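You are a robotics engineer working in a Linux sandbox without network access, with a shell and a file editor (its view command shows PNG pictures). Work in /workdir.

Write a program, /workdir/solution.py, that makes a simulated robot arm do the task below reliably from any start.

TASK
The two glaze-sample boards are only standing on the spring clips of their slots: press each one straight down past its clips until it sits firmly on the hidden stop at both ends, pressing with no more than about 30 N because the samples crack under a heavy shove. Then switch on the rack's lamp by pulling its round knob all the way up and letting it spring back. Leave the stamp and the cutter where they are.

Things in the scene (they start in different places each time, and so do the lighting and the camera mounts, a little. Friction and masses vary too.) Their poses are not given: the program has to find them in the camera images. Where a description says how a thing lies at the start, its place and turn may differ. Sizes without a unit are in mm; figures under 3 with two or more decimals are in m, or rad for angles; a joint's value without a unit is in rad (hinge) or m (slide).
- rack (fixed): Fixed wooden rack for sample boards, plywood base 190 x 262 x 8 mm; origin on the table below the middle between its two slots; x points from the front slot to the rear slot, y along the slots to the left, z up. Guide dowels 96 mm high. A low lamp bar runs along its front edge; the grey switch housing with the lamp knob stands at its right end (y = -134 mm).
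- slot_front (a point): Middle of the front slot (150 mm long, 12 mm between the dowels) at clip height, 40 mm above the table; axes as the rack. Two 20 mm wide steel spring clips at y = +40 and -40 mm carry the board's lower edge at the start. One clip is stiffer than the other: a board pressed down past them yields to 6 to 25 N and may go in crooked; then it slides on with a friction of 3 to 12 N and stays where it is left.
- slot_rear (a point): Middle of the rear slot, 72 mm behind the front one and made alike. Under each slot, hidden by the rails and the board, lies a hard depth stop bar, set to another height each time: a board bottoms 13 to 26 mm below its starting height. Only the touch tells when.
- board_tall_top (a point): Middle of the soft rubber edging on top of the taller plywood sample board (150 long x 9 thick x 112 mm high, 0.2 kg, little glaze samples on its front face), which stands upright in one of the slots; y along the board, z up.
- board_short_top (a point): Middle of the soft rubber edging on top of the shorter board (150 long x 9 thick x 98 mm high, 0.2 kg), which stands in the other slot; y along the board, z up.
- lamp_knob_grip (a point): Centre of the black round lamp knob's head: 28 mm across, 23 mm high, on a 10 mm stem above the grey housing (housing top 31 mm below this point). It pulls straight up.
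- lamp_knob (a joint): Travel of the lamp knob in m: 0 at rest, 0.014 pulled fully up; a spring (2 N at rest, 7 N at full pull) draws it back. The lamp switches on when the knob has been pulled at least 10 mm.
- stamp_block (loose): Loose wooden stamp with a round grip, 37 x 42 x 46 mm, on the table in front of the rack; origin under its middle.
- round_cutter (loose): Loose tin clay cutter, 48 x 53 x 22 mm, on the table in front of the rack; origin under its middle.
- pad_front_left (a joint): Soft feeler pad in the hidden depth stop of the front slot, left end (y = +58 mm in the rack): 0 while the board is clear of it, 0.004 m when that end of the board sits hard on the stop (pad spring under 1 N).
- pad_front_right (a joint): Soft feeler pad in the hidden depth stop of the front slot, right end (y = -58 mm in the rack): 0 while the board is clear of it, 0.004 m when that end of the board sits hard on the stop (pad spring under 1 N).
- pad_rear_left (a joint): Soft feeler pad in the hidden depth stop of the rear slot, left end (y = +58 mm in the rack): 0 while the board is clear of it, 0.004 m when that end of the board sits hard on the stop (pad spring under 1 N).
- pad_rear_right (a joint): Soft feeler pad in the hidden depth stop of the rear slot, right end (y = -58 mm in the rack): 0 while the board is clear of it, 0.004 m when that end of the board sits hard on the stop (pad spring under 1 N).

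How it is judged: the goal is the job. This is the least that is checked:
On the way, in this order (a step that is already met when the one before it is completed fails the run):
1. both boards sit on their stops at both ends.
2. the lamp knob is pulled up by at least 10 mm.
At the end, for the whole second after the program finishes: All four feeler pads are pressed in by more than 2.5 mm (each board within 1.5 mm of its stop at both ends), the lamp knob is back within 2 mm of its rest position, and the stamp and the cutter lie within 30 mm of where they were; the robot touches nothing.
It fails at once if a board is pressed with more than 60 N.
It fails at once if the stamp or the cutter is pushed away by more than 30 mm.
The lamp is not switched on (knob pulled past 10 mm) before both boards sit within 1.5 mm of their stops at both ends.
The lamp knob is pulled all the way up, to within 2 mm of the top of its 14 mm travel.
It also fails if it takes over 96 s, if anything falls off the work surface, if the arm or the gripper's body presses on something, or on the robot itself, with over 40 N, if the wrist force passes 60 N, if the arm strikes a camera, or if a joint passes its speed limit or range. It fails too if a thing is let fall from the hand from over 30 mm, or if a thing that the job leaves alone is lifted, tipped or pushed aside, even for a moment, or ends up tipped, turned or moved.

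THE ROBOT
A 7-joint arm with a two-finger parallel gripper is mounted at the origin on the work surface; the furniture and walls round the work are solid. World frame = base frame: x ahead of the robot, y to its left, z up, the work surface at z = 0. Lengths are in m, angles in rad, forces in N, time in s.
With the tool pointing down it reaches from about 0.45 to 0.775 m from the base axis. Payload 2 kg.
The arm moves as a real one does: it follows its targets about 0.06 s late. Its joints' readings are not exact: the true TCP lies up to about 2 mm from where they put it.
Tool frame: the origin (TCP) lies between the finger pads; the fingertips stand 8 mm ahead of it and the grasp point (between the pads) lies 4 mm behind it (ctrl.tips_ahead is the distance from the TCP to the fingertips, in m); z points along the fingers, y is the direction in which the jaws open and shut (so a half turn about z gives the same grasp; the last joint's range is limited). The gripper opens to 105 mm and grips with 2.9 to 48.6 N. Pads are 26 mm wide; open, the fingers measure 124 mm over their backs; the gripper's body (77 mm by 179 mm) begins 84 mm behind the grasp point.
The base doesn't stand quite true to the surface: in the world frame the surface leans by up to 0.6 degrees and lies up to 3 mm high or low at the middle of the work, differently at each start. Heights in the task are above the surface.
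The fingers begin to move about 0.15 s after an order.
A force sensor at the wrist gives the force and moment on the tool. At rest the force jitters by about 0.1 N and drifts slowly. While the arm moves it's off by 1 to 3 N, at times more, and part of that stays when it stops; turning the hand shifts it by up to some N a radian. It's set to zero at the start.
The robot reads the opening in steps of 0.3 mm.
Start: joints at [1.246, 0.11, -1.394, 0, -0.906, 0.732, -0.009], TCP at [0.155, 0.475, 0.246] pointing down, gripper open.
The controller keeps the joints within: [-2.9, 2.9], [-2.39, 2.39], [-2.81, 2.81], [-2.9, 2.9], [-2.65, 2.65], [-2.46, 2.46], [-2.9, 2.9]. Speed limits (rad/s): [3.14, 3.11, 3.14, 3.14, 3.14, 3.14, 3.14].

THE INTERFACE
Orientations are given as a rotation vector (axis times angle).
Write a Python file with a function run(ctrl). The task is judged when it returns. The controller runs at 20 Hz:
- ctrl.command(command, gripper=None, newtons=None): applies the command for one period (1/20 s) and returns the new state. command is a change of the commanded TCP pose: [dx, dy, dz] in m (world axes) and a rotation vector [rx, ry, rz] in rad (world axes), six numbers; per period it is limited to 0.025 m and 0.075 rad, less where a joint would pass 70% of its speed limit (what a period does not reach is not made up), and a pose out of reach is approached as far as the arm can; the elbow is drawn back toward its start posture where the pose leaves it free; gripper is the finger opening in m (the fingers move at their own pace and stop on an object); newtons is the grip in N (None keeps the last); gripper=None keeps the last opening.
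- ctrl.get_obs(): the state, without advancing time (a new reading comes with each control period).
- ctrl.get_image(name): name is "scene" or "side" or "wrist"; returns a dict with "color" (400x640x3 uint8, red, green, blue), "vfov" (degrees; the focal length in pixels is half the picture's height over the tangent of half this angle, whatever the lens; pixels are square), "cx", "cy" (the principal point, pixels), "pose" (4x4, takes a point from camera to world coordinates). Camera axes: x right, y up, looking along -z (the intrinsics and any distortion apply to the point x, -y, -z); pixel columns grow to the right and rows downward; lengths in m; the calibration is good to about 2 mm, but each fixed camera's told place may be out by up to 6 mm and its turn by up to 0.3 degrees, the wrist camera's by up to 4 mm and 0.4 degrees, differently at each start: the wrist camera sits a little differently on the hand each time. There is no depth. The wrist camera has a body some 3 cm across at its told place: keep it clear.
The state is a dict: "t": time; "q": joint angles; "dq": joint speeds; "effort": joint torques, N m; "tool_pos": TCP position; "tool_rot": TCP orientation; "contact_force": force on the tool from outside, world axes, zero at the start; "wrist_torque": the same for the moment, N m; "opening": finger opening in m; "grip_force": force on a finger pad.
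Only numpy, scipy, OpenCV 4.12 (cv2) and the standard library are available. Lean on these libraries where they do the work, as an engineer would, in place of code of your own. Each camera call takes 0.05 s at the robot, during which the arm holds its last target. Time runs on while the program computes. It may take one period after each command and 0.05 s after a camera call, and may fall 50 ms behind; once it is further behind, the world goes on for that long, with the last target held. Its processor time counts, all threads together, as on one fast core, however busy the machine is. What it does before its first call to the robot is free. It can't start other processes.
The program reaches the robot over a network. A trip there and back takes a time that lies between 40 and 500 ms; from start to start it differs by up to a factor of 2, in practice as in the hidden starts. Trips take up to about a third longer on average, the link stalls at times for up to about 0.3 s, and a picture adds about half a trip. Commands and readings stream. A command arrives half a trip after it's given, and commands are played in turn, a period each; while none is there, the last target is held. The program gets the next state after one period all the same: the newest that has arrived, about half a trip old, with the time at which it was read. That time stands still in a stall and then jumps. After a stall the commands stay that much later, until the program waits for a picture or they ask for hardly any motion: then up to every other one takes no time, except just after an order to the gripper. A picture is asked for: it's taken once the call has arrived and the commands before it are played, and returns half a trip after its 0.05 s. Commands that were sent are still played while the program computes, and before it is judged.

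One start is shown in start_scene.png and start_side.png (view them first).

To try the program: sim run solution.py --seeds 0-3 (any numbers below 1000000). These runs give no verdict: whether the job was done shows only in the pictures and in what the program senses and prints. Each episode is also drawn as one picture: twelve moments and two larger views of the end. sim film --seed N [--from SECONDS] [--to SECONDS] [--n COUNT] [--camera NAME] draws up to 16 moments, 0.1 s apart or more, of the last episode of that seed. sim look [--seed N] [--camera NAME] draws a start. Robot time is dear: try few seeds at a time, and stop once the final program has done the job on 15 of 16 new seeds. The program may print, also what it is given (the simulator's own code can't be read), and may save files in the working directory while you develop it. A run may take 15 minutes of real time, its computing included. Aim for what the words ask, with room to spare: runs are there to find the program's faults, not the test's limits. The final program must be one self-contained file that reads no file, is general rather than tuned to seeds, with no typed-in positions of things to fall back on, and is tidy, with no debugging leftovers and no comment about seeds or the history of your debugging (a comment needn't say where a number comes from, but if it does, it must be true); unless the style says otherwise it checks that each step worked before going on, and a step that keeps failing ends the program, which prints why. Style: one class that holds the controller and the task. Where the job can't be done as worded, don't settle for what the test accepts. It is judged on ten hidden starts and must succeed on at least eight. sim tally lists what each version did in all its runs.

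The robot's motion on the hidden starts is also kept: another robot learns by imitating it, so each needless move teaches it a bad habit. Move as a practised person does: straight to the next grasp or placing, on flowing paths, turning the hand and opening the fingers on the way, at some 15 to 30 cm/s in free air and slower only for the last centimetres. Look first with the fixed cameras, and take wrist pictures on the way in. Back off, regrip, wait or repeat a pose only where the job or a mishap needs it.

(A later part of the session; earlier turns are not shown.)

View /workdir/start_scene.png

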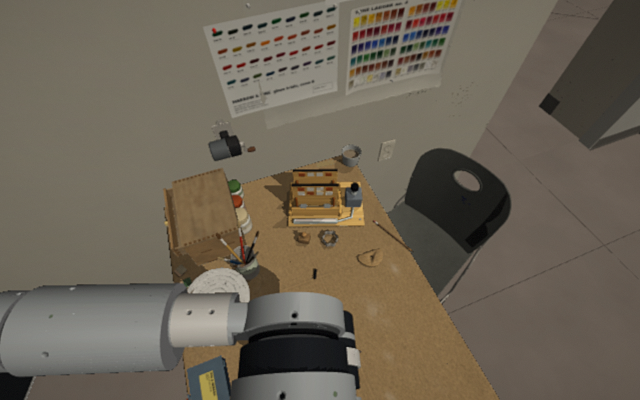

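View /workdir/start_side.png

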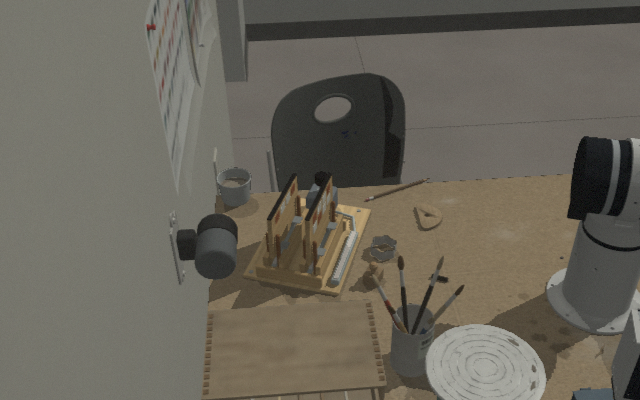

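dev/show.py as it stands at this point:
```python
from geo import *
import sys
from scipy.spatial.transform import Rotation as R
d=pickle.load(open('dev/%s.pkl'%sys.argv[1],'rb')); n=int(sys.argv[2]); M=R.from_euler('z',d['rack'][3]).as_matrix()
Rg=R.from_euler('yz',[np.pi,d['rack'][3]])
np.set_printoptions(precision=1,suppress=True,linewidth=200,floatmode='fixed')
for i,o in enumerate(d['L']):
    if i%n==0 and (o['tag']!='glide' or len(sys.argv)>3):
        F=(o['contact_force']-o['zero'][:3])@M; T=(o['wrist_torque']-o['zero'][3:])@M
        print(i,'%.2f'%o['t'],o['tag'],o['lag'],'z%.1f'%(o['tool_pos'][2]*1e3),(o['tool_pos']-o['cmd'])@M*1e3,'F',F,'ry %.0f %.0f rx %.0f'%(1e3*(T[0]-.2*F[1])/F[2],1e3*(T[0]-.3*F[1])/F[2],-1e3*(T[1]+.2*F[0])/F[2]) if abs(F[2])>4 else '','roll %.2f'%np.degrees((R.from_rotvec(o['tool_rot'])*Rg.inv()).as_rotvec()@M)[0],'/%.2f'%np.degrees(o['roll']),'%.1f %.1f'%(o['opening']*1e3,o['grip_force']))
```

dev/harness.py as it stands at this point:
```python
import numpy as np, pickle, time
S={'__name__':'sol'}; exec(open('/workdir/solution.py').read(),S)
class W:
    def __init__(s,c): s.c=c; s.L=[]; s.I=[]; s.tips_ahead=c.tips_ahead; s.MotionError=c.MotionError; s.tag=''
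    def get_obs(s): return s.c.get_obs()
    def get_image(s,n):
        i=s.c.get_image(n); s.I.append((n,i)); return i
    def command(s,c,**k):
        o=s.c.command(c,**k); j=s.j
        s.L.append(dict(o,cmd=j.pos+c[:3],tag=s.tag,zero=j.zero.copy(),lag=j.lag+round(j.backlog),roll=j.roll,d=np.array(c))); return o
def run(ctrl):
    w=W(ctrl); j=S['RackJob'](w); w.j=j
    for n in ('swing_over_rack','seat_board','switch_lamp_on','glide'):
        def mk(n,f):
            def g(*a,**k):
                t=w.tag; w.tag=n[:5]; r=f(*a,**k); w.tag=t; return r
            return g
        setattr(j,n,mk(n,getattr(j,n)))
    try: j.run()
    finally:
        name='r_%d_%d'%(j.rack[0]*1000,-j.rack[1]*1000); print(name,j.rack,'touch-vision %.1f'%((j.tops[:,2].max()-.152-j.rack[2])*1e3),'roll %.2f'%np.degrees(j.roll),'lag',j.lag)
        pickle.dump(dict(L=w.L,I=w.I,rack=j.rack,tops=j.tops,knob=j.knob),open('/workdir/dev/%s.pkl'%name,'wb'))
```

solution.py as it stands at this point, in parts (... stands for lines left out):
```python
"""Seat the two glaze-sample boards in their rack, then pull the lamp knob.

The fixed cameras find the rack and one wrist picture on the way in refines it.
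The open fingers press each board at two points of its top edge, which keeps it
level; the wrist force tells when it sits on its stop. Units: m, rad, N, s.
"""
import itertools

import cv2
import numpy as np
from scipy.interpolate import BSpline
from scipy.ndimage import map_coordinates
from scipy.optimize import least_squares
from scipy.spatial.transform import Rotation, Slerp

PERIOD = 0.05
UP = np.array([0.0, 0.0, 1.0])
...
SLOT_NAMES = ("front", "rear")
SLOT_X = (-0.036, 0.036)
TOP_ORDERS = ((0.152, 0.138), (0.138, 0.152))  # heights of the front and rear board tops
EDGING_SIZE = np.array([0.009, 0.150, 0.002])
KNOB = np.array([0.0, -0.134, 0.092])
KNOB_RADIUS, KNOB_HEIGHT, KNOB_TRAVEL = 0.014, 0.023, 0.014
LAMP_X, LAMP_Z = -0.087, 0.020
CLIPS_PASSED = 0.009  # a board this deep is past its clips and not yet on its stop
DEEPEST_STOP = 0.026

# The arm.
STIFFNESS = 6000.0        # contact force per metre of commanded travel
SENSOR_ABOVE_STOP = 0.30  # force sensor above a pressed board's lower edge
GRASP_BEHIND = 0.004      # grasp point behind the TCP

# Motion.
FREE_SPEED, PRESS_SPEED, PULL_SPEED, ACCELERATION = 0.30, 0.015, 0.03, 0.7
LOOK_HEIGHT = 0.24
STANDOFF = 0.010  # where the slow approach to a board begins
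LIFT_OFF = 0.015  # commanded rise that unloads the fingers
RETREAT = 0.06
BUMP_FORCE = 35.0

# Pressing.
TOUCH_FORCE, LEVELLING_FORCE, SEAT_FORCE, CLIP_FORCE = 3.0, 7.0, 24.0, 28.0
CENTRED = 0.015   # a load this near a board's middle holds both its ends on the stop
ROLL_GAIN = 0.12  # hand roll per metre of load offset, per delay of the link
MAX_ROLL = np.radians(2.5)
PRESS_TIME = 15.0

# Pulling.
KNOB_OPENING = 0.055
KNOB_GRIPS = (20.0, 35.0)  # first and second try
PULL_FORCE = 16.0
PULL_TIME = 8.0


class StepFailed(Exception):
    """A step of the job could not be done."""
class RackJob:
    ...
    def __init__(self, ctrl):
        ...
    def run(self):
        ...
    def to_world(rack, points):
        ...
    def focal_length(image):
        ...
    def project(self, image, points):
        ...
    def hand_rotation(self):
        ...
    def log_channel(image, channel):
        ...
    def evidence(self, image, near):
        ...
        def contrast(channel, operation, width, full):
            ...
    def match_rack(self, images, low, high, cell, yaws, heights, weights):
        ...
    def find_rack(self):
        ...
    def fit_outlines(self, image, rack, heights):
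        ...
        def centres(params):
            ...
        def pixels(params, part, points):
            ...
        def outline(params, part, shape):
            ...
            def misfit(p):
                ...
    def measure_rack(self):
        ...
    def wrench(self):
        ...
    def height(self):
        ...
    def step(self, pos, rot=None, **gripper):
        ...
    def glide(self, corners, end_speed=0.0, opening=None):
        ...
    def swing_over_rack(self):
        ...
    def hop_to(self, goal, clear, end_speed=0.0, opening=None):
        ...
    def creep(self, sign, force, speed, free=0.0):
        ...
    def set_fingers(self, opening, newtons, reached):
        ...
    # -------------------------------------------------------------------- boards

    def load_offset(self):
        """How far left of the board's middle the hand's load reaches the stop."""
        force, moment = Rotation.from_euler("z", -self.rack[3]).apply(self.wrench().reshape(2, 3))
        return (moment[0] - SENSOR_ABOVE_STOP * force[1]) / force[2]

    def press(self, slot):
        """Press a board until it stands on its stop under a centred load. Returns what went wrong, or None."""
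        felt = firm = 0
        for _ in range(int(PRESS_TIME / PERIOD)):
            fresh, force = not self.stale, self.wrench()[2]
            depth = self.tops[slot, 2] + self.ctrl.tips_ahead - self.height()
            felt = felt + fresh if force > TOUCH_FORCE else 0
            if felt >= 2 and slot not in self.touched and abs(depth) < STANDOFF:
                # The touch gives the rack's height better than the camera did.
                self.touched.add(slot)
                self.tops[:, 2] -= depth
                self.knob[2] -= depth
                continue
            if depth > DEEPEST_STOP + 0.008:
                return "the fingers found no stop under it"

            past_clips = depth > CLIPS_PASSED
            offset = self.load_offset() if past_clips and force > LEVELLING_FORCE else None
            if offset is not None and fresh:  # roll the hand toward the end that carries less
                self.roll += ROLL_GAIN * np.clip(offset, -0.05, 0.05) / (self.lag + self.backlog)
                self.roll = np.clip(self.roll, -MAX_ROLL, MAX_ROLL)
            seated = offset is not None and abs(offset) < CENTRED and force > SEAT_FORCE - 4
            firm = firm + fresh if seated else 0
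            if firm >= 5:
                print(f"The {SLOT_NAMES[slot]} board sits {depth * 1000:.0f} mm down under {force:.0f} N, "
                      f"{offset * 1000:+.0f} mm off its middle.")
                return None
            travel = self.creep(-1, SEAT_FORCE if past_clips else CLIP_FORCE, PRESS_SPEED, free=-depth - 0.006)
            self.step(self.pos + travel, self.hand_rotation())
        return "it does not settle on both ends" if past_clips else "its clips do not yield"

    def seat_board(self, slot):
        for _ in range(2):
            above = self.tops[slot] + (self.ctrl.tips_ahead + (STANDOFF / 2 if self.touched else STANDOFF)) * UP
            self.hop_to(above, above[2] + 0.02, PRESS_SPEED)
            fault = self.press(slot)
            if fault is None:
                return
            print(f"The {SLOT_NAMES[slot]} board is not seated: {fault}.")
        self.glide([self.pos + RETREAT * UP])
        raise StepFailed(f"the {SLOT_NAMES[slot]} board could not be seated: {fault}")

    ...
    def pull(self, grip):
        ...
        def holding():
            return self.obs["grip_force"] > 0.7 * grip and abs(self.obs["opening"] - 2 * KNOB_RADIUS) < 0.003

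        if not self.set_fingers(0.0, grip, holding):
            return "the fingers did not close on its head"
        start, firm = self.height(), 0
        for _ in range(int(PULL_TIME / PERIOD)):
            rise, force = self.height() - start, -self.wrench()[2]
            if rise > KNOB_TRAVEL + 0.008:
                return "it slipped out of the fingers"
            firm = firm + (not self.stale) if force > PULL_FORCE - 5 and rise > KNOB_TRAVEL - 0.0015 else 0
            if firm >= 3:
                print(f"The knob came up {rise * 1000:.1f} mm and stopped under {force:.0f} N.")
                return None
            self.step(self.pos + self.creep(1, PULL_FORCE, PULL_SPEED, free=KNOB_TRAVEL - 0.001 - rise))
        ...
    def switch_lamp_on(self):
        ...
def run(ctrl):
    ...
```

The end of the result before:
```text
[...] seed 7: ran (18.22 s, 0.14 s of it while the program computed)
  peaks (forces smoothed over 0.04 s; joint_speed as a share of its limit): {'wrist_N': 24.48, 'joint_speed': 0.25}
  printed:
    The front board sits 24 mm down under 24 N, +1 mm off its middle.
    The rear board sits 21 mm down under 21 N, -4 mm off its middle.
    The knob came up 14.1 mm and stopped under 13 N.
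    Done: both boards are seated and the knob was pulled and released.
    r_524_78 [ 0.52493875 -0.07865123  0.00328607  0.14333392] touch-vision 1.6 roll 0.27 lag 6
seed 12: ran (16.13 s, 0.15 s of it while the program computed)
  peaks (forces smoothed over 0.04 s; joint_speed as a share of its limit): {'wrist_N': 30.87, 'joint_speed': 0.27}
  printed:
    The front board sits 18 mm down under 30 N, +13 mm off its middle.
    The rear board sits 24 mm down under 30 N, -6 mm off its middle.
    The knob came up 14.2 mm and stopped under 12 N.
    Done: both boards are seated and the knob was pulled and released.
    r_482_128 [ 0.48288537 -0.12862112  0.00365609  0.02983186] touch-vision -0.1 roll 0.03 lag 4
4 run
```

```bash
cd /workdir; python3 dev/show.py r_551_128 1 | awk 'NR>28' | cut -c1-150 | head -130;  python3 dev/show.py r_482_128 2; python3 dev/show.py r_542_195 1 | tail -32
```

```text
101 6.06 seat_ 5 z138.2 [0.0 0.4 2.3] F [0.5 0.1 1.1]  roll 0.02 /0.00 105.2 0.5
102 6.11 seat_ 5 z137.5 [0.1 0.4 2.3] F [0.4 0.1 0.8]  roll 0.02 /0.00 105.2 0.5
103 6.15 seat_ 5 z136.9 [0.1 0.4 2.5] F [0.4 0.2 1.0]  roll 0.02 /0.00 105.2 0.5
104 6.21 seat_ 5 z136.3 [0.0 0.4 2.6] F [0.4 0.0 0.9]  roll 0.02 /0.00 105.2 0.4
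105 6.25 seat_ 5 z136.0 [0.1 0.4 3.1] F [0.4 0.0 0.9]  roll 0.02 /0.00 105.2 0.5
106 6.30 seat_ 5 z135.5 [0.2 0.4 3.3] F [ 0.1 -0.2  0.9]  roll 0.02 /0.00 105.2 0.5
107 6.35 seat_ 5 z134.7 [0.2 0.4 2.7] F [ 0.8 -0.1  0.8]  roll 0.02 /0.00 105.2 0.5
108 6.40 seat_ 5 z134.0 [0.2 0.4 2.7] F [0.6 0.2 0.8]  roll 0.02 /0.00 105.2 0.5
109 6.46 seat_ 5 z133.1 [0.2 0.4 2.5] F [1.0 0.3 0.6]  roll 0.02 /0.00 105.2 0.4
110 6.51 seat_ 5 z132.5 [0.1 0.4 2.7] F [1.2 0.2 1.0]  roll 0.02 /0.00 105.2 0.6
111 6.53 seat_ 5 z132.3 [0.1 0.4 3.2] F [0.9 0.4 0.9]  roll 0.02 /0.00 105.2 0.6
112 6.60 seat_ 5 z131.7 [0.3 0.4 3.3] F [0.8 0.2 1.5]  roll 0.02 /0.00 105.2 0.8
113 6.66 seat_ 5 z130.9 [0.3 0.4 2.6] F [1.6 0.2 2.2]  roll 0.03 /0.00 105.2 0.9
114 6.71 seat_ 5 z130.1 [0.3 0.4 2.4] F [ 0.9 -0.1  2.3]  roll 0.03 /0.00 105.2 1.0
115 6.76 seat_ 5 z129.4 [0.3 0.4 2.4] F [ 1.2 -0.7  1.9]  roll 0.03 /0.00 105.2 1.0
116 6.80 seat_ 5 z129.0 [0.2 0.4 2.8] F [1.0 0.0 1.9]  roll 0.03 /0.00 105.2 1.0
117 6.86 seat_ 5 z128.6 [0.3 0.4 3.1] F [0.9 0.1 3.1]  roll 0.02 /0.00 105.2 1.8
118 6.91 seat_ 5 z128.4 [0.7 0.3 3.5] F [ 0.8 -0.1  8.0] ry 44 45 rx -5 roll 0.01 /0.00 105.2 4.2
119 6.96 seat_ 5 z128.3 [0.9 0.3 3.4] F [-0.3 -0.7 12.2] ry 42 48 rx -5 roll 0.01 /0.06 105.2 6.1
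120 7.00 seat_ 5 z128.2 [0.9 0.3 3.4] F [-0.9 -1.0 15.2] ry 39 46 rx -7 roll 0.01 /0.13 105.2 7.6
121 7.05 seat_ 5 z128.1 [1.0 0.3 3.3] F [-1.8 -1.9 17.9] ry 41 51 rx -6 roll 0.01 /0.19 105.2 9.0
122 7.08 seat_ 5 z128.1 [1.0 0.3 3.3] F [-2.0 -2.1 18.5] ry 39 50 rx -5 roll 0.01 /0.26 105.2 9.3
123 7.16 seat_ 5 z128.1 [1.1 0.3 3.5] F [-2.3 -2.3 19.3] ry 39 51 rx -3 roll 0.01 /0.33 105.2 9.6
124 7.20 seat_ 5 z128.1 [1.1 0.3 3.6] F [-2.2 -2.2 19.9] ry 35 46 rx -3 roll 0.01 /0.40 105.2 9.9
125 7.26 seat_ 5 z128.1 [1.2 0.3 3.8] F [-2.0 -2.6 20.6] ry 38 50 rx -5 roll 0.02 /0.46 105.2 10.3
126 7.31 seat_ 5 z128.0 [1.3 0.3 3.8] F [-2.5 -3.0 22.2] ry 37 51 rx -3 roll 0.02 /0.53 105.2 11.1
127 7.36 seat_ 5 z128.0 [1.4 0.3 3.7] F [-2.4 -3.3 23.7] ry 35 49 rx -3 roll 0.02 /0.60 105.2 11.8
128 7.40 seat_ 5 z128.0 [1.6 0.3 3.7] F [-2.0 -4.2 24.8] ry 37 54 rx -6 roll 0.02 /0.67 105.2 12.3
129 7.46 seat_ 5 z128.0 [1.7 0.3 3.7] F [-1.9 -4.3 25.2] ry 35 52 rx -7 roll 0.03 /0.73 105.2 12.6
130 7.51 seat_ 5 z128.0 [1.8 0.3 3.7] F [-2.2 -3.8 25.8] ry 31 46 rx -4 roll 0.03 /0.80 105.2 12.8
131 7.56 seat_ 5 z127.9 [1.9 0.3 3.6] F [-2.0 -4.5 26.1] ry 26 43 rx -4 roll 0.08 /0.87 105.2 13.0
132 7.61 seat_ 5 z127.9 [2.0 0.3 3.6] F [-1.7 -4.8 26.2] ry 26 44 rx -6 roll 0.14 /0.93 105.2 13.1
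133 7.65 seat_ 5 z127.9 [2.1 0.2 3.6] F [-1.8 -4.5 26.6] ry 21 38 rx -4 roll 0.19 /0.99 105.2 13.3
134 7.71 seat_ 5 z127.8 [2.2 0.2 3.5] F [-1.8 -4.6 27.2] ry 17 33 rx -4 roll 0.26 /1.04 105.2 13.6
135 7.74 seat_ 5 z127.8 [2.2 0.2 3.5] F [-2.0 -4.1 27.5] ry 10 25 rx -3 roll 0.30 /1.08 105.2 13.8
136 7.81 seat_ 5 z127.8 [2.2 0.1 3.5] F [-2.1 -3.8 28.8] ry 2 15 rx -4 roll 0.36 /1.12 105.2 14.3
137 7.86 seat_ 5 z127.8 [2.2 0.1 3.5] F [-2.1 -3.6 29.1] ry -4 9 rx -4 roll 0.41 /1.14 105.2 14.6
138 7.91 seat_ 5 z127.8 [2.2 0.0 3.5] F [-2.0 -3.5 29.8] ry -8 3 rx -5 roll 0.45 /1.15 105.2 14.9
139 7.95 seat_ 5 z127.8 [2.2 0.0 3.5] F [-2.3 -3.2 30.0] ry -13 -2 rx -4 roll 0.48 /1.16 105.2 15.0
140 8.01 seat_ 5 z127.8 [2.2 0.0 3.5] F [-2.3 -2.9 30.4] ry -16 -7 rx -4 roll 0.50 /1.15 105.2 15.2
159 8.96 seat_ 6 z179.7 [-5.7  1.2 13.3] F [0.7 0.7 1.3]  roll 0.88 /1.14 105.2 0.0
160 9.00 seat_ 5 z175.6 [-3.0  0.9  9.2] F [ 0.8 -0.7  0.4]  roll 0.86 /1.14 105.2 0.0
161 9.06 seat_ 5 z171.1 [-2.1  0.7  4.8] F [-0.1 -0.3 -0.6]  roll 0.87 /1.14 105.2 0.0
162 9.11 seat_ 5 z170.1 [-1.1  1.0  3.7] F [-0.5  0.5  0.3]  roll 0.95 /1.14 105.2 0.0
163 9.15 seat_ 5 z169.8 [-0.1  1.1  4.2] F [0.3 0.0 1.1]  roll 1.01 /1.14 105.2 0.0
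164 9.20 seat_ 5 z169.4 [0.3 1.0 4.5] F [ 0.3 -0.1  0.3]  roll 1.05 /1.14 105.2 0.0
165 9.25 seat_ 5 z169.0 [0.1 0.9 4.9] F [ 0.0 -0.1  0.3]  roll 1.07 /1.14 105.2 0.0
166 9.28 seat_ 5 z168.8 [0.1 0.7 5.4] F [-0.1 -0.2  0.3]  roll 1.08 /1.14 105.2 0.0
167 9.28 seat_ 5 z168.8 [0.1 0.7 6.2] F [-0.1 -0.2  0.3]  roll 1.08 /1.14 105.2 0.0
168 9.28 seat_ 6 z168.8 [0.1 0.7 6.9] F [-0.1 -0.2  0.3]  roll 1.08 /1.14 105.2 0.0
169 9.45 seat_ 7 z166.8 [0.2 0.4 5.7] F [-0.3 -0.0  0.0]  roll 1.13 /1.14 105.2 0.0
170 9.50 seat_ 7 z166.3 [0.1 0.3 5.2] F [ 0.1 -0.4  0.0]  roll 1.13 /1.14 105.2 0.0
171 9.55 seat_ 7 z165.8 [0.2 0.3 4.8] F [ 0.1 -0.1  0.1]  roll 1.13 /1.14 105.2 0.0
172 9.60 seat_ 7 z164.9 [0.3 0.3 4.7] F [ 0.4 -0.4  0.8]  roll 1.14 /1.14 105.2 0.0
173 9.66 seat_ 7 z163.7 [0.2 0.2 4.1] F [ 0.4 -0.4  0.8]  roll 1.14 /1.14 105.2 0.0
174 9.71 seat_ 6 z162.6 [0.1 0.2 3.7] F [0.6 0.4 0.3]  roll 1.14 /1.14 105.2 0.0
175 9.74 seat_ 6 z162.2 [0.1 0.1 4.1] F [ 0.3 -1.4  6.2] ry -58 -36 rx -14 roll 1.13 /1.14 105.2 3.1
176 9.81 seat_ 6 z162.3 [0.7 0.1 4.2] F [-0.0 -1.2  5.8] ry -50 -29 rx -5 roll 1.14 /1.14 105.2 2.7
177 9.86 seat_ 6 z162.1 [1.0 0.1 4.7] F [ 0.0 -1.6  8.5] ry -62 -43 rx -6 roll 1.15 /1.14 105.2 4.1
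178 9.91 seat_ 6 z161.8 [1.2 0.1 4.4] F [-0.1 -1.9  7.1] ry -69 -42 rx -1 roll 1.15 /1.14 105.2 3.5
179 9.96 seat_ 6 z161.1 [1.2 0.0 4.3] F [-0.8 -1.1  9.0] ry -17 -4 rx 6 roll 1.16 /1.14 105.2 4.7
180 9.98 seat_ 6 z160.8 [1.2 0.1 4.3] F [-0.2 -0.1  9.0] ry -6 -5 rx -6 roll 1.16 /1.14 105.2 4.3
181 10.06 seat_ 6 z159.9 [1.2 0.1 4.1] F [-0.0 -0.1  6.7] ry 9 11 rx -14 roll 1.16 /1.14 105.2 3.3
182 10.11 seat_ 6 z159.3 [1.1 0.0 4.3] F [0.0 0.3 6.2] ry -5 -10 rx -18 roll 1.16 /1.14 105.2 3.0
183 10.15 seat_ 6 z158.8 [0.9 0.0 4.3] F [-0.2  0.2  5.5] ry -1 -5 rx -11 roll 1.15 /1.14 105.2 2.6
184 10.20 seat_ 5 z158.1 [0.7 0.0 4.4] F [-0.1  0.3  4.6] ry -4 -11 rx -9 roll 1.15 /1.14 105.2 2.3
185 10.26 seat_ 5 z157.2 [ 0.7 -0.0  3.6] F [ 0.2 -0.5  3.5]  roll 1.15 /1.14 105.2 1.8
186 10.31 seat_ 5 z156.2 [ 0.6 -0.0  3.4] F [-0.2  0.4  2.8]  roll 1.14 /1.14 105.2 1.3
187 10.36 seat_ 5 z155.1 [ 0.3 -0.1  2.8] F [-0.2  0.2  1.9]  roll 1.14 /1.14 105.2 0.9
188 10.39 seat_ 5 z154.4 [ 0.1 -0.1  2.9] F [0.1 0.1 1.6]  roll 1.13 /1.14 105.2 0.8
189 10.46 seat_ 5 z153.5 [-0.1 -0.1  2.7] F [-0.2  0.3  1.5]  roll 1.13 /1.14 105.2 0.8
190 10.50 seat_ 5 z153.0 [-0.0 -0.1  3.0] F [-0.1  0.5  1.7]  roll 1.13 /1.14 105.2 0.8
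191 10.54 seat_ 5 z152.5 [ 0.1 -0.1  2.7] F [0.2 0.1 1.7]  roll 1.13 /1.14 105.2 0.8
192 10.61 seat_ 5 z151.6 [ 0.1 -0.1  2.5] F [0.1 0.1 1.4]  roll 1.13 /1.14 105.2 0.8
193 10.66 seat_ 5 z150.9 [ 0.1 -0.1  2.4] F [0.3 0.0 1.4]  roll 1.13 /1.14 105.2 0.8
194 10.71 seat_ 5 z150.3 [ 0.1 -0.1  2.6] F [0.2 0.2 1.6]  roll 1.13 /1.14 105.2 0.7
195 10.76 seat_ 5 z149.9 [ 0.1 -0.1  2.9] F [0.6 0.3 1.7]  roll 1.13 /1.14 105.2 0.7
196 10.80 seat_ 5 z149.5 [ 0.2 -0.1  3.2] F [0.6 0.1 1.7]  roll 1.13 /1.14 105.2 0.7
197 10.85 seat_ 5 z148.9 [ 0.2 -0.1  2.7] F [0.4 0.1 2.0]  roll 1.13 /1.14 105.2 0.9
198 10.90 seat_ 5 z148.2 [ 0.3 -0.1  2.7] F [ 0.0 -0.2  2.1]  roll 1.13 /1.14 105.2 0.9
199 10.96 seat_ 5 z147.3 [ 0.3 -0.1  2.5] F [0.5 0.3 2.7]  roll 1.13 /1.14 105.2 1.1
200 11.01 seat_ 5 z146.8 [ 0.2 -0.1  2.6] F [0.6 0.1 2.3]  roll 1.13 /1.14 105.2 1.1
201 11.06 seat_ 5 z146.4 [ 0.3 -0.1  3.0] F [0.9 0.2 2.7]  roll 1.13 /1.14 105.2 1.2
202 11.11 seat_ 5 z145.9 [ 0.4 -0.1  3.2] F [0.7 0.3 2.7]  roll 1.13 /1.14 105.2 1.2
203 11.15 seat_ 5 z145.4 [ 0.4 -0.1  2.9] F [0.9 0.3 2.5]  roll 1.13 /1.14 105.2 1.3
204 11.21 seat_ 5 z144.7 [ 0.4 -0.0  2.9] F [ 0.8 -0.0  7.3] ry -45 -45 rx -9 roll 1.15 /1.14 105.2 3.9
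205 11.26 seat_ 5 z144.6 [0.8 0.1 2.8] F [-0.2 -0.3 10.0] ry -53 -49 rx -7 roll 1.16 /1.08 105.2 4.9
206 11.30 seat_ 5 z144.6 [0.8 0.1 2.8] F [-0.2 -0.3 10.6] ry -49 -45 rx -4 roll 1.16 /1.02 105.2 5.2
207 11.36 seat_ 5 z144.6 [0.8 0.1 3.3] F [-0.6  0.0 12.8] ry -47 -47 rx -7 roll 1.16 /0.95 105.2 6.4
208 11.41 seat_ 5 z144.5 [0.8 0.1 3.7] F [-0.6  0.3 13.4] ry -46 -48 rx -6 roll 1.16 /0.89 105.2 6.6
209 11.46 seat_ 5 z144.5 [0.8 0.1 3.7] F [-0.7  0.2 13.2] ry -45 -46 rx -7 roll 1.16 /0.82 105.2 6.6
210 11.50 seat_ 5 z144.5 [0.8 0.1 4.1] F [-0.7  0.0 13.1] ry -43 -44 rx -6 roll 1.16 /0.76 105.2 6.6
211 11.55 seat_ 5 z144.5 [0.9 0.1 4.4] F [-1.2  0.2 16.0] ry -41 -42 rx -8 roll 1.16 /0.70 105.2 7.9
212 11.61 seat_ 5 z144.4 [1.2 0.1 4.4] F [-1.2  0.6 18.2] ry -46 -50 rx -7 roll 1.17 /0.64 105.2 9.0
213 11.66 seat_ 5 z144.4 [1.3 0.1 4.3] F [-1.5  0.3 19.4] ry -43 -45 rx -5 roll 1.17 /0.57 105.2 9.5
214 11.70 seat_ 5 z144.3 [1.4 0.2 4.3] F [-1.6  0.3 20.8] ry -44 -45 rx -5 roll 1.17 /0.51 105.2 10.1
215 11.76 seat_ 5 z144.3 [1.7 0.2 4.3] F [-1.8  1.0 20.9] ry -39 -44 rx -4 roll 1.17 /0.45 105.2 10.4
216 11.77 seat_ 5 z144.3 [1.7 0.2 4.4] F [-1.9  1.1 21.0] ry -40 -45 rx -3 roll 1.16 /0.39 105.2 10.4
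217 11.85 seat_ 5 z144.2 [1.7 0.3 4.4] F [-1.5  0.8 21.1] ry -36 -40 rx -4 roll 1.08 /0.33 105.2 10.4
218 11.91 seat_ 5 z144.2 [1.8 0.4 4.5] F [-1.2  0.9 21.0] ry -34 -38 rx -5 roll 1.01 /0.27 105.2 10.4
219 11.95 seat_ 5 z144.1 [1.8 0.5 4.6] F [-1.4  1.3 21.5] ry -35 -41 rx -3 roll 0.97 /0.22 105.2 10.8
220 12.01 seat_ 5 z144.1 [1.8 0.6 4.5] F [-1.1  1.7 22.3] ry -36 -43 rx -4 roll 0.91 /0.16 105.2 11.1
221 12.04 seat_ 5 z144.0 [1.9 0.7 4.5] F [-1.3  1.8 22.7] ry -35 -43 rx -3 roll 0.87 /0.10 105.2 11.3
222 12.10 seat_ 5 z144.0 [1.9 0.8 4.4] F [-1.1  2.1 23.5] ry -34 -43 rx -5 roll 0.82 /0.04 105.2 11.6
223 12.16 seat_ 5 z143.9 [2.0 0.9 4.3] F [-1.0  1.9 23.8] ry -30 -37 rx -5 roll 0.76 /-0.02 105.2 11.8
224 12.21 seat_ 5 z143.9 [2.0 0.9 4.3] F [-0.7  2.1 24.1] ry -28 -37 rx -6 roll 0.72 /-0.07 105.2 11.9
225 12.25 seat_ 5 z143.8 [2.0 1.0 4.3] F [-0.7  2.3 24.3] ry -27 -37 rx -5 roll 0.67 /-0.12 105.2 12.1
226 12.31 seat_ 5 z143.8 [2.0 1.1 4.2] F [-1.0  2.2 24.8] ry -22 -31 rx -4 roll 0.62 /-0.17 105.2 12.3
227 12.35 seat_ 5 z143.8 [2.0 1.1 4.2] F [-1.1  2.0 25.2] ry -17 -25 rx -3 roll 0.58 /-0.21 105.2 12.6
228 12.40 seat_ 5 z143.8 [2.0 1.2 4.2] F [-0.9  1.7 25.9] ry -10 -16 rx -5 roll 0.53 /-0.25 105.2 12.8
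229 12.45 seat_ 5 z143.8 [2.0 1.2 4.2] F [-0.9  1.4 26.1] ry -4 -9 rx -5 roll 0.49 /-0.27 105.2 13.1
230 12.50 seat_ 5 z143.8 [2.0 1.2 4.2] F [-1.0  1.3 26.6] ry 2 -3 rx -4 roll 0.45 /-0.28 105.2 13.3
231 12.56 seat_ 5 z143.8 [2.0 1.2 4.2] F [-1.2  1.1 26.9] ry 6 2 rx -3 roll 0.41 /-0.29 105.2 13.5
232 12.61 seat_ 5 z143.8 [2.0 1.3 4.2] F [-1.2  1.1 27.2] ry 8 4 rx -4 roll 0.39 /-0.28 105.2 13.6
233 12.63 seat_ 5 z143.8 [2.0 1.3 4.2] F [-1.1  0.9 27.3] ry 11 7 rx -5 roll 0.38 /-0.28 105.2 13.6
258 13.90 switc 5 z98.8 [0.0 2.6 8.5] F [ 0.2  0.8 -0.6]  roll -0.13 /-0.27 54.9 0.0
259 13.93 switc 5 z95.6 [-0.2  2.3  5.4] F [ 1.0  0.2 -0.4]  roll -0.17 /-0.27 54.9 0.0
260 14.01 switc 5 z91.8 [-0.3  1.9  1.6] F [0.1 0.3 0.0]  roll -0.20 /-0.27 54.9 0.0
261 14.06 switc 5 z91.3 [-0.1  1.6  1.0] F [ 0.1 -0.1 -0.5]  roll -0.22 /-0.27 54.9 0.0
262 14.10 switc 5 z91.3 [0.2 1.4 1.1] F [-0.3  0.2  0.2]  roll -0.23 /-0.27 54.9 0.0
263 14.16 switc 5 z91.3 [0.3 1.1 1.1] F [-0.2 -0.1  0.2]  roll -0.24 /-0.27 53.0 0.0
264 14.20 switc 5 z91.3 [0.3 0.9 1.1] F [ 0.0  0.3 -0.0]  roll -0.25 /-0.27 47.9 0.0
265 14.26 switc 5 z91.3 [0.4 0.7 1.1] F [ 0.1  0.1 -0.1]  roll -0.26 /-0.27 39.0 0.0
266 14.31 switc 5 z91.3 [0.4 0.6 1.1] F [0.2 0.2 0.0]  roll -0.26 /-0.27 30.4 0.0
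267 14.36 switc 5 z91.4 [0.4 0.5 1.1] F [0.1 0.7 0.3]  roll -0.27 /-0.27 27.4 20.0
268 14.41 switc 5 z91.3 [ 0.4  0.5 -0.4] F [0.1 1.1 0.1]  roll -0.27 /-0.27 27.4 20.0
269 14.45 switc 5 z91.3 [ 0.4  0.5 -1.9] F [0.1 1.0 0.3]  roll -0.27 /-0.27 27.4 20.0
270 14.51 switc 5 z91.3 [ 0.4  0.5 -3.5] F [-0.2  1.0  3.1]  roll -0.27 /-0.27 27.4 20.0
271 14.55 switc 5 z91.3 [ 0.4  0.5 -5.0] F [-0.3  1.1  3.3]  roll -0.27 /-0.27 27.4 20.0
272 14.58 switc 5 z91.3 [ 0.4  0.5 -6.5] F [-0.2  1.0  3.3]  roll -0.27 /-0.27 27.4 20.0
74 4.53 seat_ 4 z163.0 [-1.1 -0.6  4.8] F [ 0.4 -0.2 -0.2]  roll -0.01 /0.00 105.2 0.0
76 4.62 seat_ 4 z159.7 [-0.8 -0.2  3.0] F [-0.4 -0.0 -0.2]  roll 0.00 /0.00 105.2 0.0
78 4.72 seat_ 4 z158.9 [ 0.2 -0.2  3.7] F [-0.1 -0.3 -0.1]  roll -0.04 /0.00 105.2 0.0
80 4.83 seat_ 4 z157.3 [ 0.4 -0.1  3.6] F [-0.3 -0.2  0.4]  roll -0.05 /0.00 105.2 0.0
82 4.92 seat_ 4 z155.6 [0.2 0.0 3.4] F [0.1 0.3 0.0]  roll -0.03 /0.00 105.2 0.0
84 5.03 seat_ 4 z153.9 [0.1 0.1 3.2] F [0.1 0.2 0.1]  roll -0.03 /0.00 105.2 0.0
86 5.13 seat_ 4 z152.2 [0.1 0.1 3.0] F [-0.4 -0.1 -0.1]  roll -0.02 /0.00 105.2 0.0
88 5.20 seat_ 4 z151.1 [0.1 0.1 3.5] F [-0.4  0.3 -0.2]  roll -0.02 /0.00 105.2 0.0
90 5.33 seat_ 4 z149.5 [ 0.7 -0.1  3.4] F [-0.2 -0.1  6.1] ry -63 -62 rx 7 roll -0.06 /0.00 105.2 3.2
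92 5.42 seat_ 4 z149.2 [ 1.4 -0.3  4.3] F [-0.5  0.4 10.9] ry -8 -11 rx 4 roll -0.09 /0.00 105.2 5.5
94 5.52 seat_ 4 z148.9 [ 2.1 -0.5  4.1] F [-0.0  1.8 16.2] ry 28 16 rx -1 roll -0.12 /0.00 105.2 8.0
96 5.62 seat_ 4 z147.5 [ 1.8 -0.5  4.0] F [-0.5 -0.6  7.1] ry -18 -9 rx 1 roll -0.12 /0.00 105.2 3.9
98 5.72 seat_ 4 z146.2 [ 1.1 -0.3  4.3] F [-0.8 -1.2  5.4] ry -15 8 rx 7 roll -0.08 /0.00 105.2 2.7
100 5.83 seat_ 4 z144.5 [ 0.8 -0.1  4.0] F [-0.1 -0.3  3.8]  roll -0.06 /0.00 105.2 1.7
102 5.91 seat_ 4 z142.6 [ 0.4 -0.0  3.7] F [ 0.2 -0.3  1.4]  roll -0.04 /0.00 105.2 0.8
104 6.03 seat_ 4 z140.4 [0.1 0.1 2.9] F [0.1 0.0 1.5]  roll -0.02 /0.00 105.2 0.8
106 6.13 seat_ 4 z138.8 [0.1 0.1 2.8] F [ 0.1 -0.4  2.0]  roll -0.02 /0.00 105.2 0.8
108 6.22 seat_ 4 z137.5 [0.1 0.1 3.0] F [-0.1  0.3  1.7]  roll -0.02 /0.00 105.2 0.8
110 6.32 seat_ 4 z136.2 [0.2 0.1 3.2] F [ 0.3 -0.0  1.6]  roll -0.03 /0.00 105.2 0.9
112 6.43 seat_ 4 z134.6 [0.3 0.1 3.0] F [0.7 0.1 1.9]  roll -0.03 /0.00 105.2 1.2
114 6.53 seat_ 4 z133.3 [0.3 0.1 3.1] F [0.6 0.2 2.5]  roll -0.03 /0.00 105.2 1.3
116 6.62 seat_ 4 z132.2 [0.4 0.1 3.4] F [ 0.6  3.0 10.9] ry -17 -45 rx 0 roll -0.03 /0.00 105.2 5.5
118 6.72 seat_ 4 z132.1 [1.0 0.1 3.3] F [-0.9  3.5 17.6] ry -23 -43 rx -2 roll -0.02 /-0.14 105.2 8.7
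120 6.82 seat_ 4 z131.9 [1.3 0.3 3.2] F [-2.5  1.6 21.2] ry -34 -42 rx -3 roll -0.05 /-0.29 105.2 10.5
122 6.92 seat_ 4 z131.8 [2.4 0.6 3.4] F [-3.3 -3.1 21.7] ry -50 -36 rx -5 roll -0.12 /-0.44 105.2 10.7
124 7.03 seat_ 4 z131.7 [2.4 0.6 3.4] F [-3.5 -2.4 25.8] ry -25 -16 rx -5 roll -0.22 /-0.54 105.2 12.8
126 7.12 seat_ 5 z131.7 [2.4 0.7 3.3] F [-4.2 -2.8 29.6] ry -7 3 rx -4 roll -0.33 /-0.57 105.2 14.7
128 7.22 seat_ 5 z131.7 [2.5 0.7 3.3] F [-4.2 -3.3 30.3] ry 2 13 rx -4 roll -0.39 /-0.55 105.2 15.0
130 7.33 seat_ 5 z131.7 [2.5 0.7 3.3] F [-4.4 -3.3 30.5] ry 3 13 rx -3 roll -0.41 /-0.51 105.2 15.2
148 8.20 seat_ 4 z177.2 [-3.0  2.0  9.0] F [ 1.9  0.4 -0.8]  roll -0.30 /-0.49 105.2 0.0
150 8.32 seat_ 4 z171.1 [0.4 1.8 4.4] F [ 0.3 -0.4 -0.6]  roll -0.31 /-0.49 105.2 0.0
152 8.43 seat_ 4 z170.0 [0.8 1.6 4.8] F [ 0.1 -0.2  0.2]  roll -0.34 /-0.49 105.2 0.0
154 8.53 seat_ 4 z168.7 [0.8 1.3 5.0] F [-0.1  0.1 -0.0]  roll -0.41 /-0.49 105.2 0.0
156 8.61 seat_ 4 z167.5 [0.6 0.9 5.3] F [-0.3 -0.0 -0.2]  roll -0.47 /-0.49 105.2 0.0
158 8.73 seat_ 4 z164.8 [0.4 0.7 4.1] F [-0.1  0.4  0.1]  roll -0.48 /-0.49 105.2 0.0
160 8.82 seat_ 4 z163.7 [0.7 0.7 4.5] F [ 0.2  2.9 11.3] ry 28 3 rx -4 roll -0.48 /-0.49 105.2 5.7
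162 8.92 seat_ 4 z163.4 [1.5 0.5 4.8] F [-0.7  3.0 13.3] ry 22 -1 rx 7 roll -0.52 /-0.49 105.2 6.5
164 9.03 seat_ 4 z162.5 [2.0 0.3 5.0] F [-0.1  0.7 10.2] ry -5 -12 rx -5 roll -0.55 /-0.49 105.2 5.0
166 9.11 seat_ 4 z161.6 [1.9 0.3 5.4] F [-0.3 -0.3  7.7] ry -15 -11 rx -5 roll -0.55 /-0.49 105.2 3.8
168 9.22 seat_ 4 z159.4 [1.3 0.4 4.8] F [-0.5 -0.9  4.7] ry -10 9 rx 4 roll -0.52 /-0.49 105.2 2.3
170 9.32 seat_ 4 z157.5 [1.0 0.5 4.4] F [ 0.1 -0.6  2.7]  roll -0.51 /-0.49 105.2 1.3
172 9.43 seat_ 4 z155.1 [0.5 0.7 3.5] F [-0.5 -0.4  2.0]  roll -0.48 /-0.49 105.2 1.1
174 9.53 seat_ 4 z153.2 [0.4 0.7 2.9] F [ 0.2 -0.3  1.9]  roll -0.47 /-0.49 105.2 1.0
176 9.62 seat_ 4 z151.8 [0.3 0.6 3.0] F [0.7 0.9 2.5]  roll -0.48 /-0.49 105.2 1.0
178 9.71 seat_ 4 z150.6 [0.2 0.5 3.3] F [0.4 0.4 1.9]  roll -0.49 /-0.49 105.2 1.0
180 9.81 seat_ 4 z149.1 [0.3 0.5 3.3] F [0.6 0.6 1.8]  roll -0.51 /-0.49 105.2 1.0
182 9.93 seat_ 4 z147.4 [0.4 0.4 3.0] F [ 0.5 -0.1  2.0]  roll -0.51 /-0.49 105.2 1.0
184 10.03 seat_ 4 z146.0 [0.4 0.4 3.0] F [0.8 0.0 2.4]  roll -0.52 /-0.49 105.2 1.0
186 10.12 seat_ 4 z144.5 [0.4 0.4 3.1] F [1.1 0.1 1.6]  roll -0.52 /-0.49 105.2 1.0
188 10.22 seat_ 4 z143.2 [0.5 0.4 3.1] F [1.1 0.0 2.4]  roll -0.52 /-0.49 105.2 1.4
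190 10.32 seat_ 4 z141.8 [0.5 0.4 3.1] F [1.7 0.0 2.9]  roll -0.52 /-0.49 105.2 1.5
192 10.42 seat_ 4 z140.5 [0.5 0.4 3.3] F [0.9 0.1 3.5]  roll -0.52 /-0.49 105.2 1.6
194 10.53 seat_ 4 z140.0 [1.2 0.2 3.3] F [ 0.5  1.0 11.2] ry 46 37 rx 5 roll -0.54 /-0.44 105.2 5.5
196 10.63 seat_ 4 z139.9 [1.5 0.2 3.4] F [-0.4  1.5 17.9] ry 39 31 rx -1 roll -0.55 /-0.32 105.2 8.9
198 10.71 seat_ 4 z139.9 [1.5 0.2 3.9] F [-0.5  1.4 17.9] ry 39 31 rx 1 roll -0.55 /-0.21 105.2 8.9
200 10.82 seat_ 4 z139.8 [1.5 0.2 4.3] F [-0.5  1.3 22.2] ry 35 29 rx -2 roll -0.55 /-0.11 105.2 11.0
202 10.93 seat_ 4 z139.7 [1.5 0.1 4.2] F [-1.1  4.2 27.4] ry 32 16 rx -1 roll -0.54 /-0.01 105.2 13.7
204 11.03 seat_ 4 z139.7 [1.5 0.0 4.2] F [-1.4  3.5 29.3] ry 19 7 rx -1 roll -0.48 /0.04 105.2 14.6
206 11.12 seat_ 4 z139.7 [ 1.5 -0.0  4.2] F [-1.3  4.0 30.3] ry 11 -2 rx -2 roll -0.42 /0.04 105.2 15.1
232 12.43 switc 4 z96.1 [-0.9  1.1  4.6] F [-0.3  0.2 -1.1]  roll 0.08 /0.03 54.9 0.0
234 12.53 switc 4 z92.1 [-0.3  0.9  0.5] F [ 0.2  0.5 -0.4]  roll 0.05 /0.03 54.9 0.0
236 12.62 switc 4 z92.1 [0.1 0.7 0.5] F [-0.1  0.3  0.2]  roll 0.02 /0.03 54.9 0.0
238 12.73 switc 4 z92.1 [0.2 0.8 0.5] F [-0.3  0.3  0.0]  roll 0.03 /0.03 44.1 0.0
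240 12.83 switc 4 z92.2 [ 0.6 -0.2  0.6] F [ -6.5 -17.8   0.8]  roll -0.09 /0.03 27.7 9.3
242 12.88 switc 4 z92.2 [ 0.4 -0.7 -0.9] F [-3.6 -2.4  1.7]  roll -0.08 /0.03 27.4 20.0
244 13.03 switc 5 z92.2 [ 0.4 -0.8 -3.9] F [-2.2 -0.0  2.1]  roll -0.07 /0.03 27.4 20.0
246 13.12 switc 5 z92.2 [ 0.4 -0.8 -6.9] F [-2.1 -0.2  2.0]  roll -0.08 /0.03 27.4 20.0
248 13.22 switc 5 z92.3 [ 0.3 -0.7 -9.8] F [ 0.9 -4.0 -2.9]  roll -0.05 /0.03 27.4 20.0
250 13.32 switc 4 z95.3 [ 0.3 -0.7 -9.8] F [ 2.0 -4.4 -4.6] ry 6 -88 rx 12 roll -0.03 /0.03 27.4 20.0
252 13.43 switc 4 z100.0 [ 0.2 -0.6 -8.1] F [ 1.5 -4.8 -5.5] ry -9 -96 rx -11 roll -0.03 /0.03 27.4 20.0
254 13.52 switc 4 z103.2 [ 0.2 -0.6 -5.4] F [ 1.6 -5.4 -6.4] ry -30 -113 rx -7 roll -0.04 /0.03 27.4 20.0
256 13.62 switc 4 z105.9 [ 0.2 -0.6 -3.0] F [ 1.8 -4.7 -6.8] ry -12 -81 rx 5 roll -0.04 /0.03 27.4 20.0
258 13.71 switc 4 z106.4 [ 0.1 -0.6 -3.0] F [  2.7  -5.8 -12.0] ry -7 -55 rx -7 roll -0.04 /0.03 27.4 20.0
260 13.83 switc 4 z106.4 [ 0.1 -0.6 -3.0] F [  3.3  -5.8 -12.1] ry -3 -51 rx -5 roll -0.04 /0.03 27.4 20.0
262 13.93 switc 4 z106.4 [ 0.1 -0.6 -3.0] F [  3.2  -5.7 -12.1] ry -0 -47 rx -6 roll -0.04 /0.03 27.4 20.0
264 14.03 switc 4 z106.4 [ 0.1 -0.6 -3.0] F [  3.1  -5.8 -11.4] ry -3 -54 rx -4 roll -0.04 /0.03 27.7 10.0
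266 14.12 switc 4 z107.8 [-1.5  1.5 -1.6] F [0.3 0.9 0.3]  roll 0.28 /0.03 38.2 0.0
232 12.24 switc 5 z95.4 [-1.1  0.9  2.8] F [ 0.3  0.8 -1.3]  roll -0.12 /-0.06 54.9 0.0
233 12.29 switc 5 z93.2 [-0.7  1.1  0.7] F [-0.2 -0.2 -1.2]  roll -0.10 /-0.06 54.9 0.0
234 12.30 switc 5 z93.1 [-0.7  1.1  0.5] F [-0.4 -0.6 -1.1]  roll -0.10 /-0.06 54.9 0.0
235 12.40 switc 5 z92.8 [0.0 1.1 0.2] F [ 0.3 -0.4 -0.1]  roll -0.11 /-0.06 54.9 0.0
236 12.44 switc 5 z92.8 [0.1 1.1 0.2] F [ 0.0 -0.2  0.1]  roll -0.10 /-0.06 54.3 0.0
237 12.50 switc 5 z92.8 [0.1 1.0 0.2] F [ 0.0 -0.4  0.1]  roll -0.08 /-0.06 47.9 0.0
238 12.54 switc 5 z92.8 [0.0 0.8 0.2] F [ 0.3 -0.5 -0.1]  roll -0.08 /-0.06 41.7 0.0
239 12.59 switc 5 z92.8 [-0.1  0.6  0.2] F [ 0.1 -0.0 -0.1]  roll -0.07 /-0.06 33.4 0.0
240 12.65 switc 5 z92.8 [ 0.1 -0.6  0.3] F [-3.3 -7.4  3.2]  roll -0.14 /-0.06 27.4 20.0
241 12.69 switc 5 z92.8 [ 0.0 -0.8 -1.2] F [-1.2 -0.6  2.8]  roll -0.12 /-0.06 27.4 20.0
242 12.74 switc 5 z92.9 [ 0.0 -0.8 -2.7] F [-1.3 -0.4  2.3]  roll -0.12 /-0.06 27.4 20.0
243 12.79 switc 5 z92.9 [ 0.0 -0.8 -4.2] F [-1.1 -0.4  2.3]  roll -0.12 /-0.06 27.4 20.0
244 12.82 switc 5 z92.9 [ 0.0 -0.8 -5.7] F [-1.2 -0.4  2.3]  roll -0.12 /-0.06 27.4 20.0
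245 12.89 switc 5 z92.9 [ 0.0 -0.8 -7.2] F [-1.2 -0.3  2.2]  roll -0.12 /-0.06 27.4 20.0
246 12.94 switc 5 z92.9 [-0.0 -0.7 -8.7] F [-0.4 -2.9  1.5]  roll -0.11 /-0.06 27.4 20.0
247 12.98 switc 5 z93.0 [ -0.0  -0.7 -10.1] F [ 1.4 -3.4 -2.5]  roll -0.11 /-0.06 27.4 20.0
248 13.05 switc 5 z94.4 [ -0.1  -0.7 -10.2] F [ 1.8 -3.5 -3.0]  roll -0.10 /-0.06 27.4 20.0
249 13.10 switc 5 z96.4 [-0.1 -0.7 -9.6] F [ 2.1 -3.1 -4.2] ry -9 -83 rx -2 roll -0.10 /-0.06 27.4 20.0
250 13.14 switc 5 z98.4 [-0.1 -0.7 -9.1] F [ 2.3 -3.3 -5.1] ry -23 -86 rx 7 roll -0.10 /-0.06 27.4 20.0
251 13.19 switc 5 z100.8 [-0.0 -0.7 -8.3] F [ 2.1 -3.0 -5.7] ry -17 -69 rx -10 roll -0.10 /-0.06 27.4 20.0
252 13.24 switc 5 z102.9 [-0.0 -0.7 -6.1] F [ 2.3 -2.5 -6.4] ry -3 -42 rx -8 roll -0.10 /-0.06 27.4 20.0
253 13.30 switc 5 z105.2 [-0.0 -0.7 -3.8] F [ 2.1 -4.0 -6.5] ry 0 -61 rx -7 roll -0.10 /-0.06 27.4 20.0
254 13.33 switc 5 z106.4 [-0.0 -0.7 -2.6] F [ 1.3 -4.2 -6.9] ry -8 -69 rx -34 roll -0.10 /-0.06 27.4 20.0
255 13.38 switc 5 z107.3 [-0.1 -0.6 -1.8] F [  5.7  -5.7 -24.3] ry -1 -24 rx -7 roll -0.09 /-0.06 27.4 20.0
256 13.44 switc 5 z107.3 [-0.1 -0.6 -1.8] F [  6.2  -6.0 -25.9] ry -2 -25 rx -1 roll -0.09 /-0.06 27.4 20.0
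257 13.49 switc 5 z107.3 [-0.1 -0.6 -1.8] F [  6.1  -6.0 -25.7] ry -3 -26 rx -2 roll -0.09 /-0.06 27.4 20.0
258 13.54 switc 5 z107.3 [-0.1 -0.6 -1.8] F [  6.1  -6.0 -25.6] ry -2 -26 rx -2 roll -0.09 /-0.06 27.4 20.0
259 13.60 switc 5 z107.3 [-0.1 -0.6 -1.8] F [  6.0  -6.0 -25.5] ry -3 -27 rx -3 roll -0.09 /-0.06 27.4 20.0
260 13.65 switc 5 z107.3 [-0.1 -0.6 -1.8] F [  6.1  -6.1 -25.6] ry -3 -27 rx -1 roll -0.09 /-0.06 27.4 20.0
261 13.70 switc 5 z107.3 [-0.1 -0.6 -1.8] F [  6.0  -6.0 -25.7] ry -2 -26 rx -3 roll -0.09 /-0.06 27.4 20.0
262 13.74 switc 5 z107.3 [-0.1 -0.6 -1.8] F [  5.7  -6.1 -21.1] ry -3 -31 rx 2 roll -0.09 /-0.06 27.7 9.9
263 13.80 switc 5 z108.5 [-1.4  0.4 -0.6] F [-0.4 -0.7 -1.1]  roll 0.07 /-0.06 33.4 0.0
```

```bash
cd /workdir; python3 - <<'E'
s=open('solution.py').read()
a=s.index('    def press(self, slot):'); b=s.index('    def seat_board')
s=s[:a]+'''    def measured_roll(self):
        jaws = Rotation.from_rotvec(self.obs["tool_rot"]).apply([0.0, 1.0, 0.0])
        return np.arcsin(jaws[2])

    def press(self, slot):
        """Press a board until it stands on its stop under a centred load. Returns what went wrong, or None."""
        heights, felt, firm = deque(maxlen=3), 0, 0
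        for _ in range(int(PRESS_TIME / PERIOD)):
            fresh, force = not self.stale, self.wrench()[2]
            if fresh:
                heights.append(self.height())
            depth = self.tops[slot, 2] + self.ctrl.tips_ahead - self.height()
            felt = felt + fresh if force > TOUCH_FORCE else 0
            if felt >= 2 and slot not in self.touched and abs(depth) < STANDOFF:
                # The touch gives the rack's height better than the camera did.
                self.touched.add(slot)
                self.tops[:, 2] -= depth
                self.knob[2] -= depth
                depth = 0.0
            if depth > DEEPEST_STOP + 0.008:
                return "the fingers found no stop under it"

            past_clips = depth > CLIPS_PASSED
            bottomed = past_clips and force > SLIDING_FRICTION and len(heights) == 3 and np.ptp(heights) < 0.0004
            offset = self.load_offset() if bottomed else np.inf
            centred = abs(offset) < CENTRED
            if bottomed and fresh:  # roll the hand toward the end that carries less
                self.roll += ROLL_GAIN * np.clip(offset, -0.05, 0.05) / (self.lag + self.backlog)
                self.roll = np.clip(self.roll, -MAX_ROLL, MAX_ROLL)
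            firm = firm + fresh if centred and force > SEAT_FORCE - 3 else 0
            if firm >= 4:
                self.roll = self.measured_roll()  # under load the wrist stays short of its command
                print(f"The {SLOT_NAMES[slot]} board sits {depth * 1000:.0f} mm down under {force:.0f} N, "
                      f"{offset * 1000:+.0f} mm off its middle.")
                return None
            limit = SEAT_FORCE if centred else SLIDE_FORCE if past_clips else CLIP_FORCE
            self.step(self.pos + self.creep(-1, limit, PRESS_SPEED, free=-depth - 0.006), self.hand_rotation())
        return "it does not settle on both ends" if past_clips else "its clips do not yield"

'''+s[b:]
s=s.replace("import itertools\n","import itertools\nfrom collections import deque\n")
s=s.replace("TOUCH_FORCE, LEVELLING_FORCE, SEAT_FORCE, CLIP_FORCE = 3.0, 7.0, 24.0, 28.0\n","""TOUCH_FORCE = 3.0
SLIDING_FRICTION = 12.0  # the most that a board takes between its clips and its stop
CLIP_FORCE, SLIDE_FORCE, SEAT_FORCE = 28.0, 18.0, 23.0  # limits: past the clips, down to the stop, home
""")
s=s.replace("CENTRED = 0.015","CENTRED = 0.012")
s=s.replace("0.30, 0.015, 0.03, 0.7","0.30, 0.015, 0.025, 0.7").replace("KNOB_TRAVEL - 0.001 - rise","KNOB_TRAVEL - 0.003 - rise").replace("(20.0, 35.0)","(16.0, 32.0)")
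s=s.replace('''            print(f"The {SLOT_NAMES[slot]} board is not seated: {fault}.")
''','''            print(f"The {SLOT_NAMES[slot]} board is not seated: {fault}.")
            self.roll = 0.0
''')
open('solution.py','w').write(s)
h=open('dev/harness.py').read()
h=h.replace("    try: j.run()\n","""    try:
        j.run()
        w.tag='glide'; ax=j.to_world(np.r_[0,0,0,j.rack[3]],[0,1,0]); UP=S['UP']
        D=[min(o['tool_pos'][2] for o in w.L if o['tag']=='seat_' and np.linalg.norm(o['tool_pos'][:2]-t[:2])<.01) for t in j.tops]
        for t,z in zip(j.tops,D):
          for y in (-.06,.06):
            j.hop_to(np.r_[(t+y*ax)[:2],z+.006],.165,.01,opening=0.)
            C=[]
            for i in range(200):
                j.step(j.pos+j.creep(-1,22,.004)); C.append((j.wrench()[2],j.height(),j.obs['grip_force']))
                if C[-1][0]>18: break
            C=np.array(C); print('  end %+.2f'%y,' '.join('%gN:%.2f'%(f,(C[np.argmax(C[:,0]>f),1]-z)*1e3) for f in (1,2,4,8,12,17)))
        j.glide([j.pos+.05*UP])
""")
open('dev/harness_poke.py','w').write(h)
E
sim run dev/harness_poke.py --seeds 5,12,16,17 | grep -v drawn
```

```text
seed 5: ran (34.18 s, 0.16 s of it while the program computed)
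  peaks (forces smoothed over 0.04 s; joint_speed as a share of its limit): {'wrist_N': 26.43, 'joint_speed': 0.3}
  printed:
    The front board sits 20 mm down under 26 N, +2 mm off its middle.
    The rear board sits 18 mm down under 21 N, +9 mm off its middle.
    The knob came up 14.3 mm and stopped under 14 N.
    Done: both boards are seated and the knob was pulled and released.
      end -0.06 1N:-0.10 2N:-0.12 4N:-0.14 8N:-0.22 12N:-0.30 17N:-0.39
      end +0.06 1N:16.88 2N:0.79 4N:0.76 8N:0.63 12N:0.58 17N:0.47
      end -0.06 1N:-0.19 2N:-0.19 4N:-0.22 8N:-0.33 12N:-0.38 17N:-0.51
      end +0.06 1N:0.73 2N:0.72 4N:0.68 8N:0.59 12N:0.52 17N:0.40
    r_551_128 [ 0.55132547 -0.12872921 -0.00298651 -0.39969224] touch-vision 4.6 roll 0.42 lag 5
seed 12: ran (34.88 s, 0.15 s of it while the program computed)
  peaks (forces smoothed over 0.04 s; joint_speed as a share of its limit): {'wrist_N': 26.2, 'joint_speed': 0.27}
  printed:
    The front board sits 18 mm down under 26 N, -11 mm off its middle.
    The rear board sits 24 mm down under 25 N, -9 mm off its middle.
    The knob came up 14.1 mm and stopped under 11 N.
    Done: both boards are seated and the knob was pulled and released.
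      end -0.06 1N:0.63 2N:0.61 4N:0.56 8N:0.51 12N:0.42 17N:0.31
      end +0.06 1N:0.24 2N:0.20 4N:0.04 8N:-0.05 12N:-0.10 17N:-0.18
      end -0.06 1N:0.64 2N:0.61 4N:0.57 8N:0.48 12N:0.43 17N:0.33
      end +0.06 1N:0.08 2N:0.05 4N:-0.04 8N:-0.06 12N:-0.13 17N:-0.19
    r_482_128 [ 0.48288537 -0.12862112  0.00365609  0.02983186] touch-vision 0.0 roll -0.40 lag 4
seed 16: ran (36.25 s, 0.16 s of it while the program computed)
  peaks (forces smoothed over 0.04 s; joint_speed as a share of its limit): {'wrist_N': 35.31, 'joint_speed': 0.31}
  printed:
    The front board sits 16 mm down under 33 N, -4 mm off its middle.
    The rear board sits 22 mm down under 24 N, -0 mm off its middle.
    The knob came up 14.2 mm and stopped under 15 N.
    Done: both boards are seated and the knob was pulled and released.
      end -0.06 1N:0.67 2N:0.67 4N:0.61 8N:0.54 12N:0.45 17N:0.33
      end +0.06 1N:0.78 2N:0.71 4N:0.24 8N:0.18 12N:0.11 17N:0.00
      end -0.06 1N:0.53 2N:0.53 4N:0.48 8N:0.41 12N:0.31 17N:0.16
      end +0.06 1N:0.47 2N:0.40 4N:0.13 8N:0.03 12N:-0.06 17N:-0.14
    r_569_121 [ 0.56943307 -0.12190886  0.00413057  0.15966525] touch-vision 0.4 roll -0.35 lag 5
seed 17: stopped at 35.64 s: the program stopped with an error, or used up its computing time (35.64 s, 0.17 s of it while the program computed)
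  peaks (forces smoothed over 0.04 s; joint_speed as a share of its limit): {'wrist_N': 33.75, 'joint_speed': 0.2}
  printed:
    Traceback (most recent call last):
      File "/workdir/dev/harness_poke.py", line 22, in run
        D=[min(o['tool_pos'][2] for o in w.L if o['tag']=='seat_' and np.linalg.norm(o['tool_pos'][:2]-t[:2])<.01) for t in j.tops]
           ~~~^^^^^^^^^^^^^^^^^^^^^^^^^^^^^^^^^^^^^^^^^^^^^^^^^^^^^^^^^^^^^^^^^^^^^^^^^^^^^^^^^^^^^^^^^^^^^^^^^^^^
    ValueError: min() iterable argument is empty
    The front board is not seated: its clips do not yield.
    The front board is not seated: its clips do not yield.
    Stopped: the front board could not be seated: its clips do not yield
    r_502_141 [ 0.50213179 -0.14180782 -0.0108443  -0.02035415] touch-vision 9.7 roll 0.00 lag 4
4 run
```

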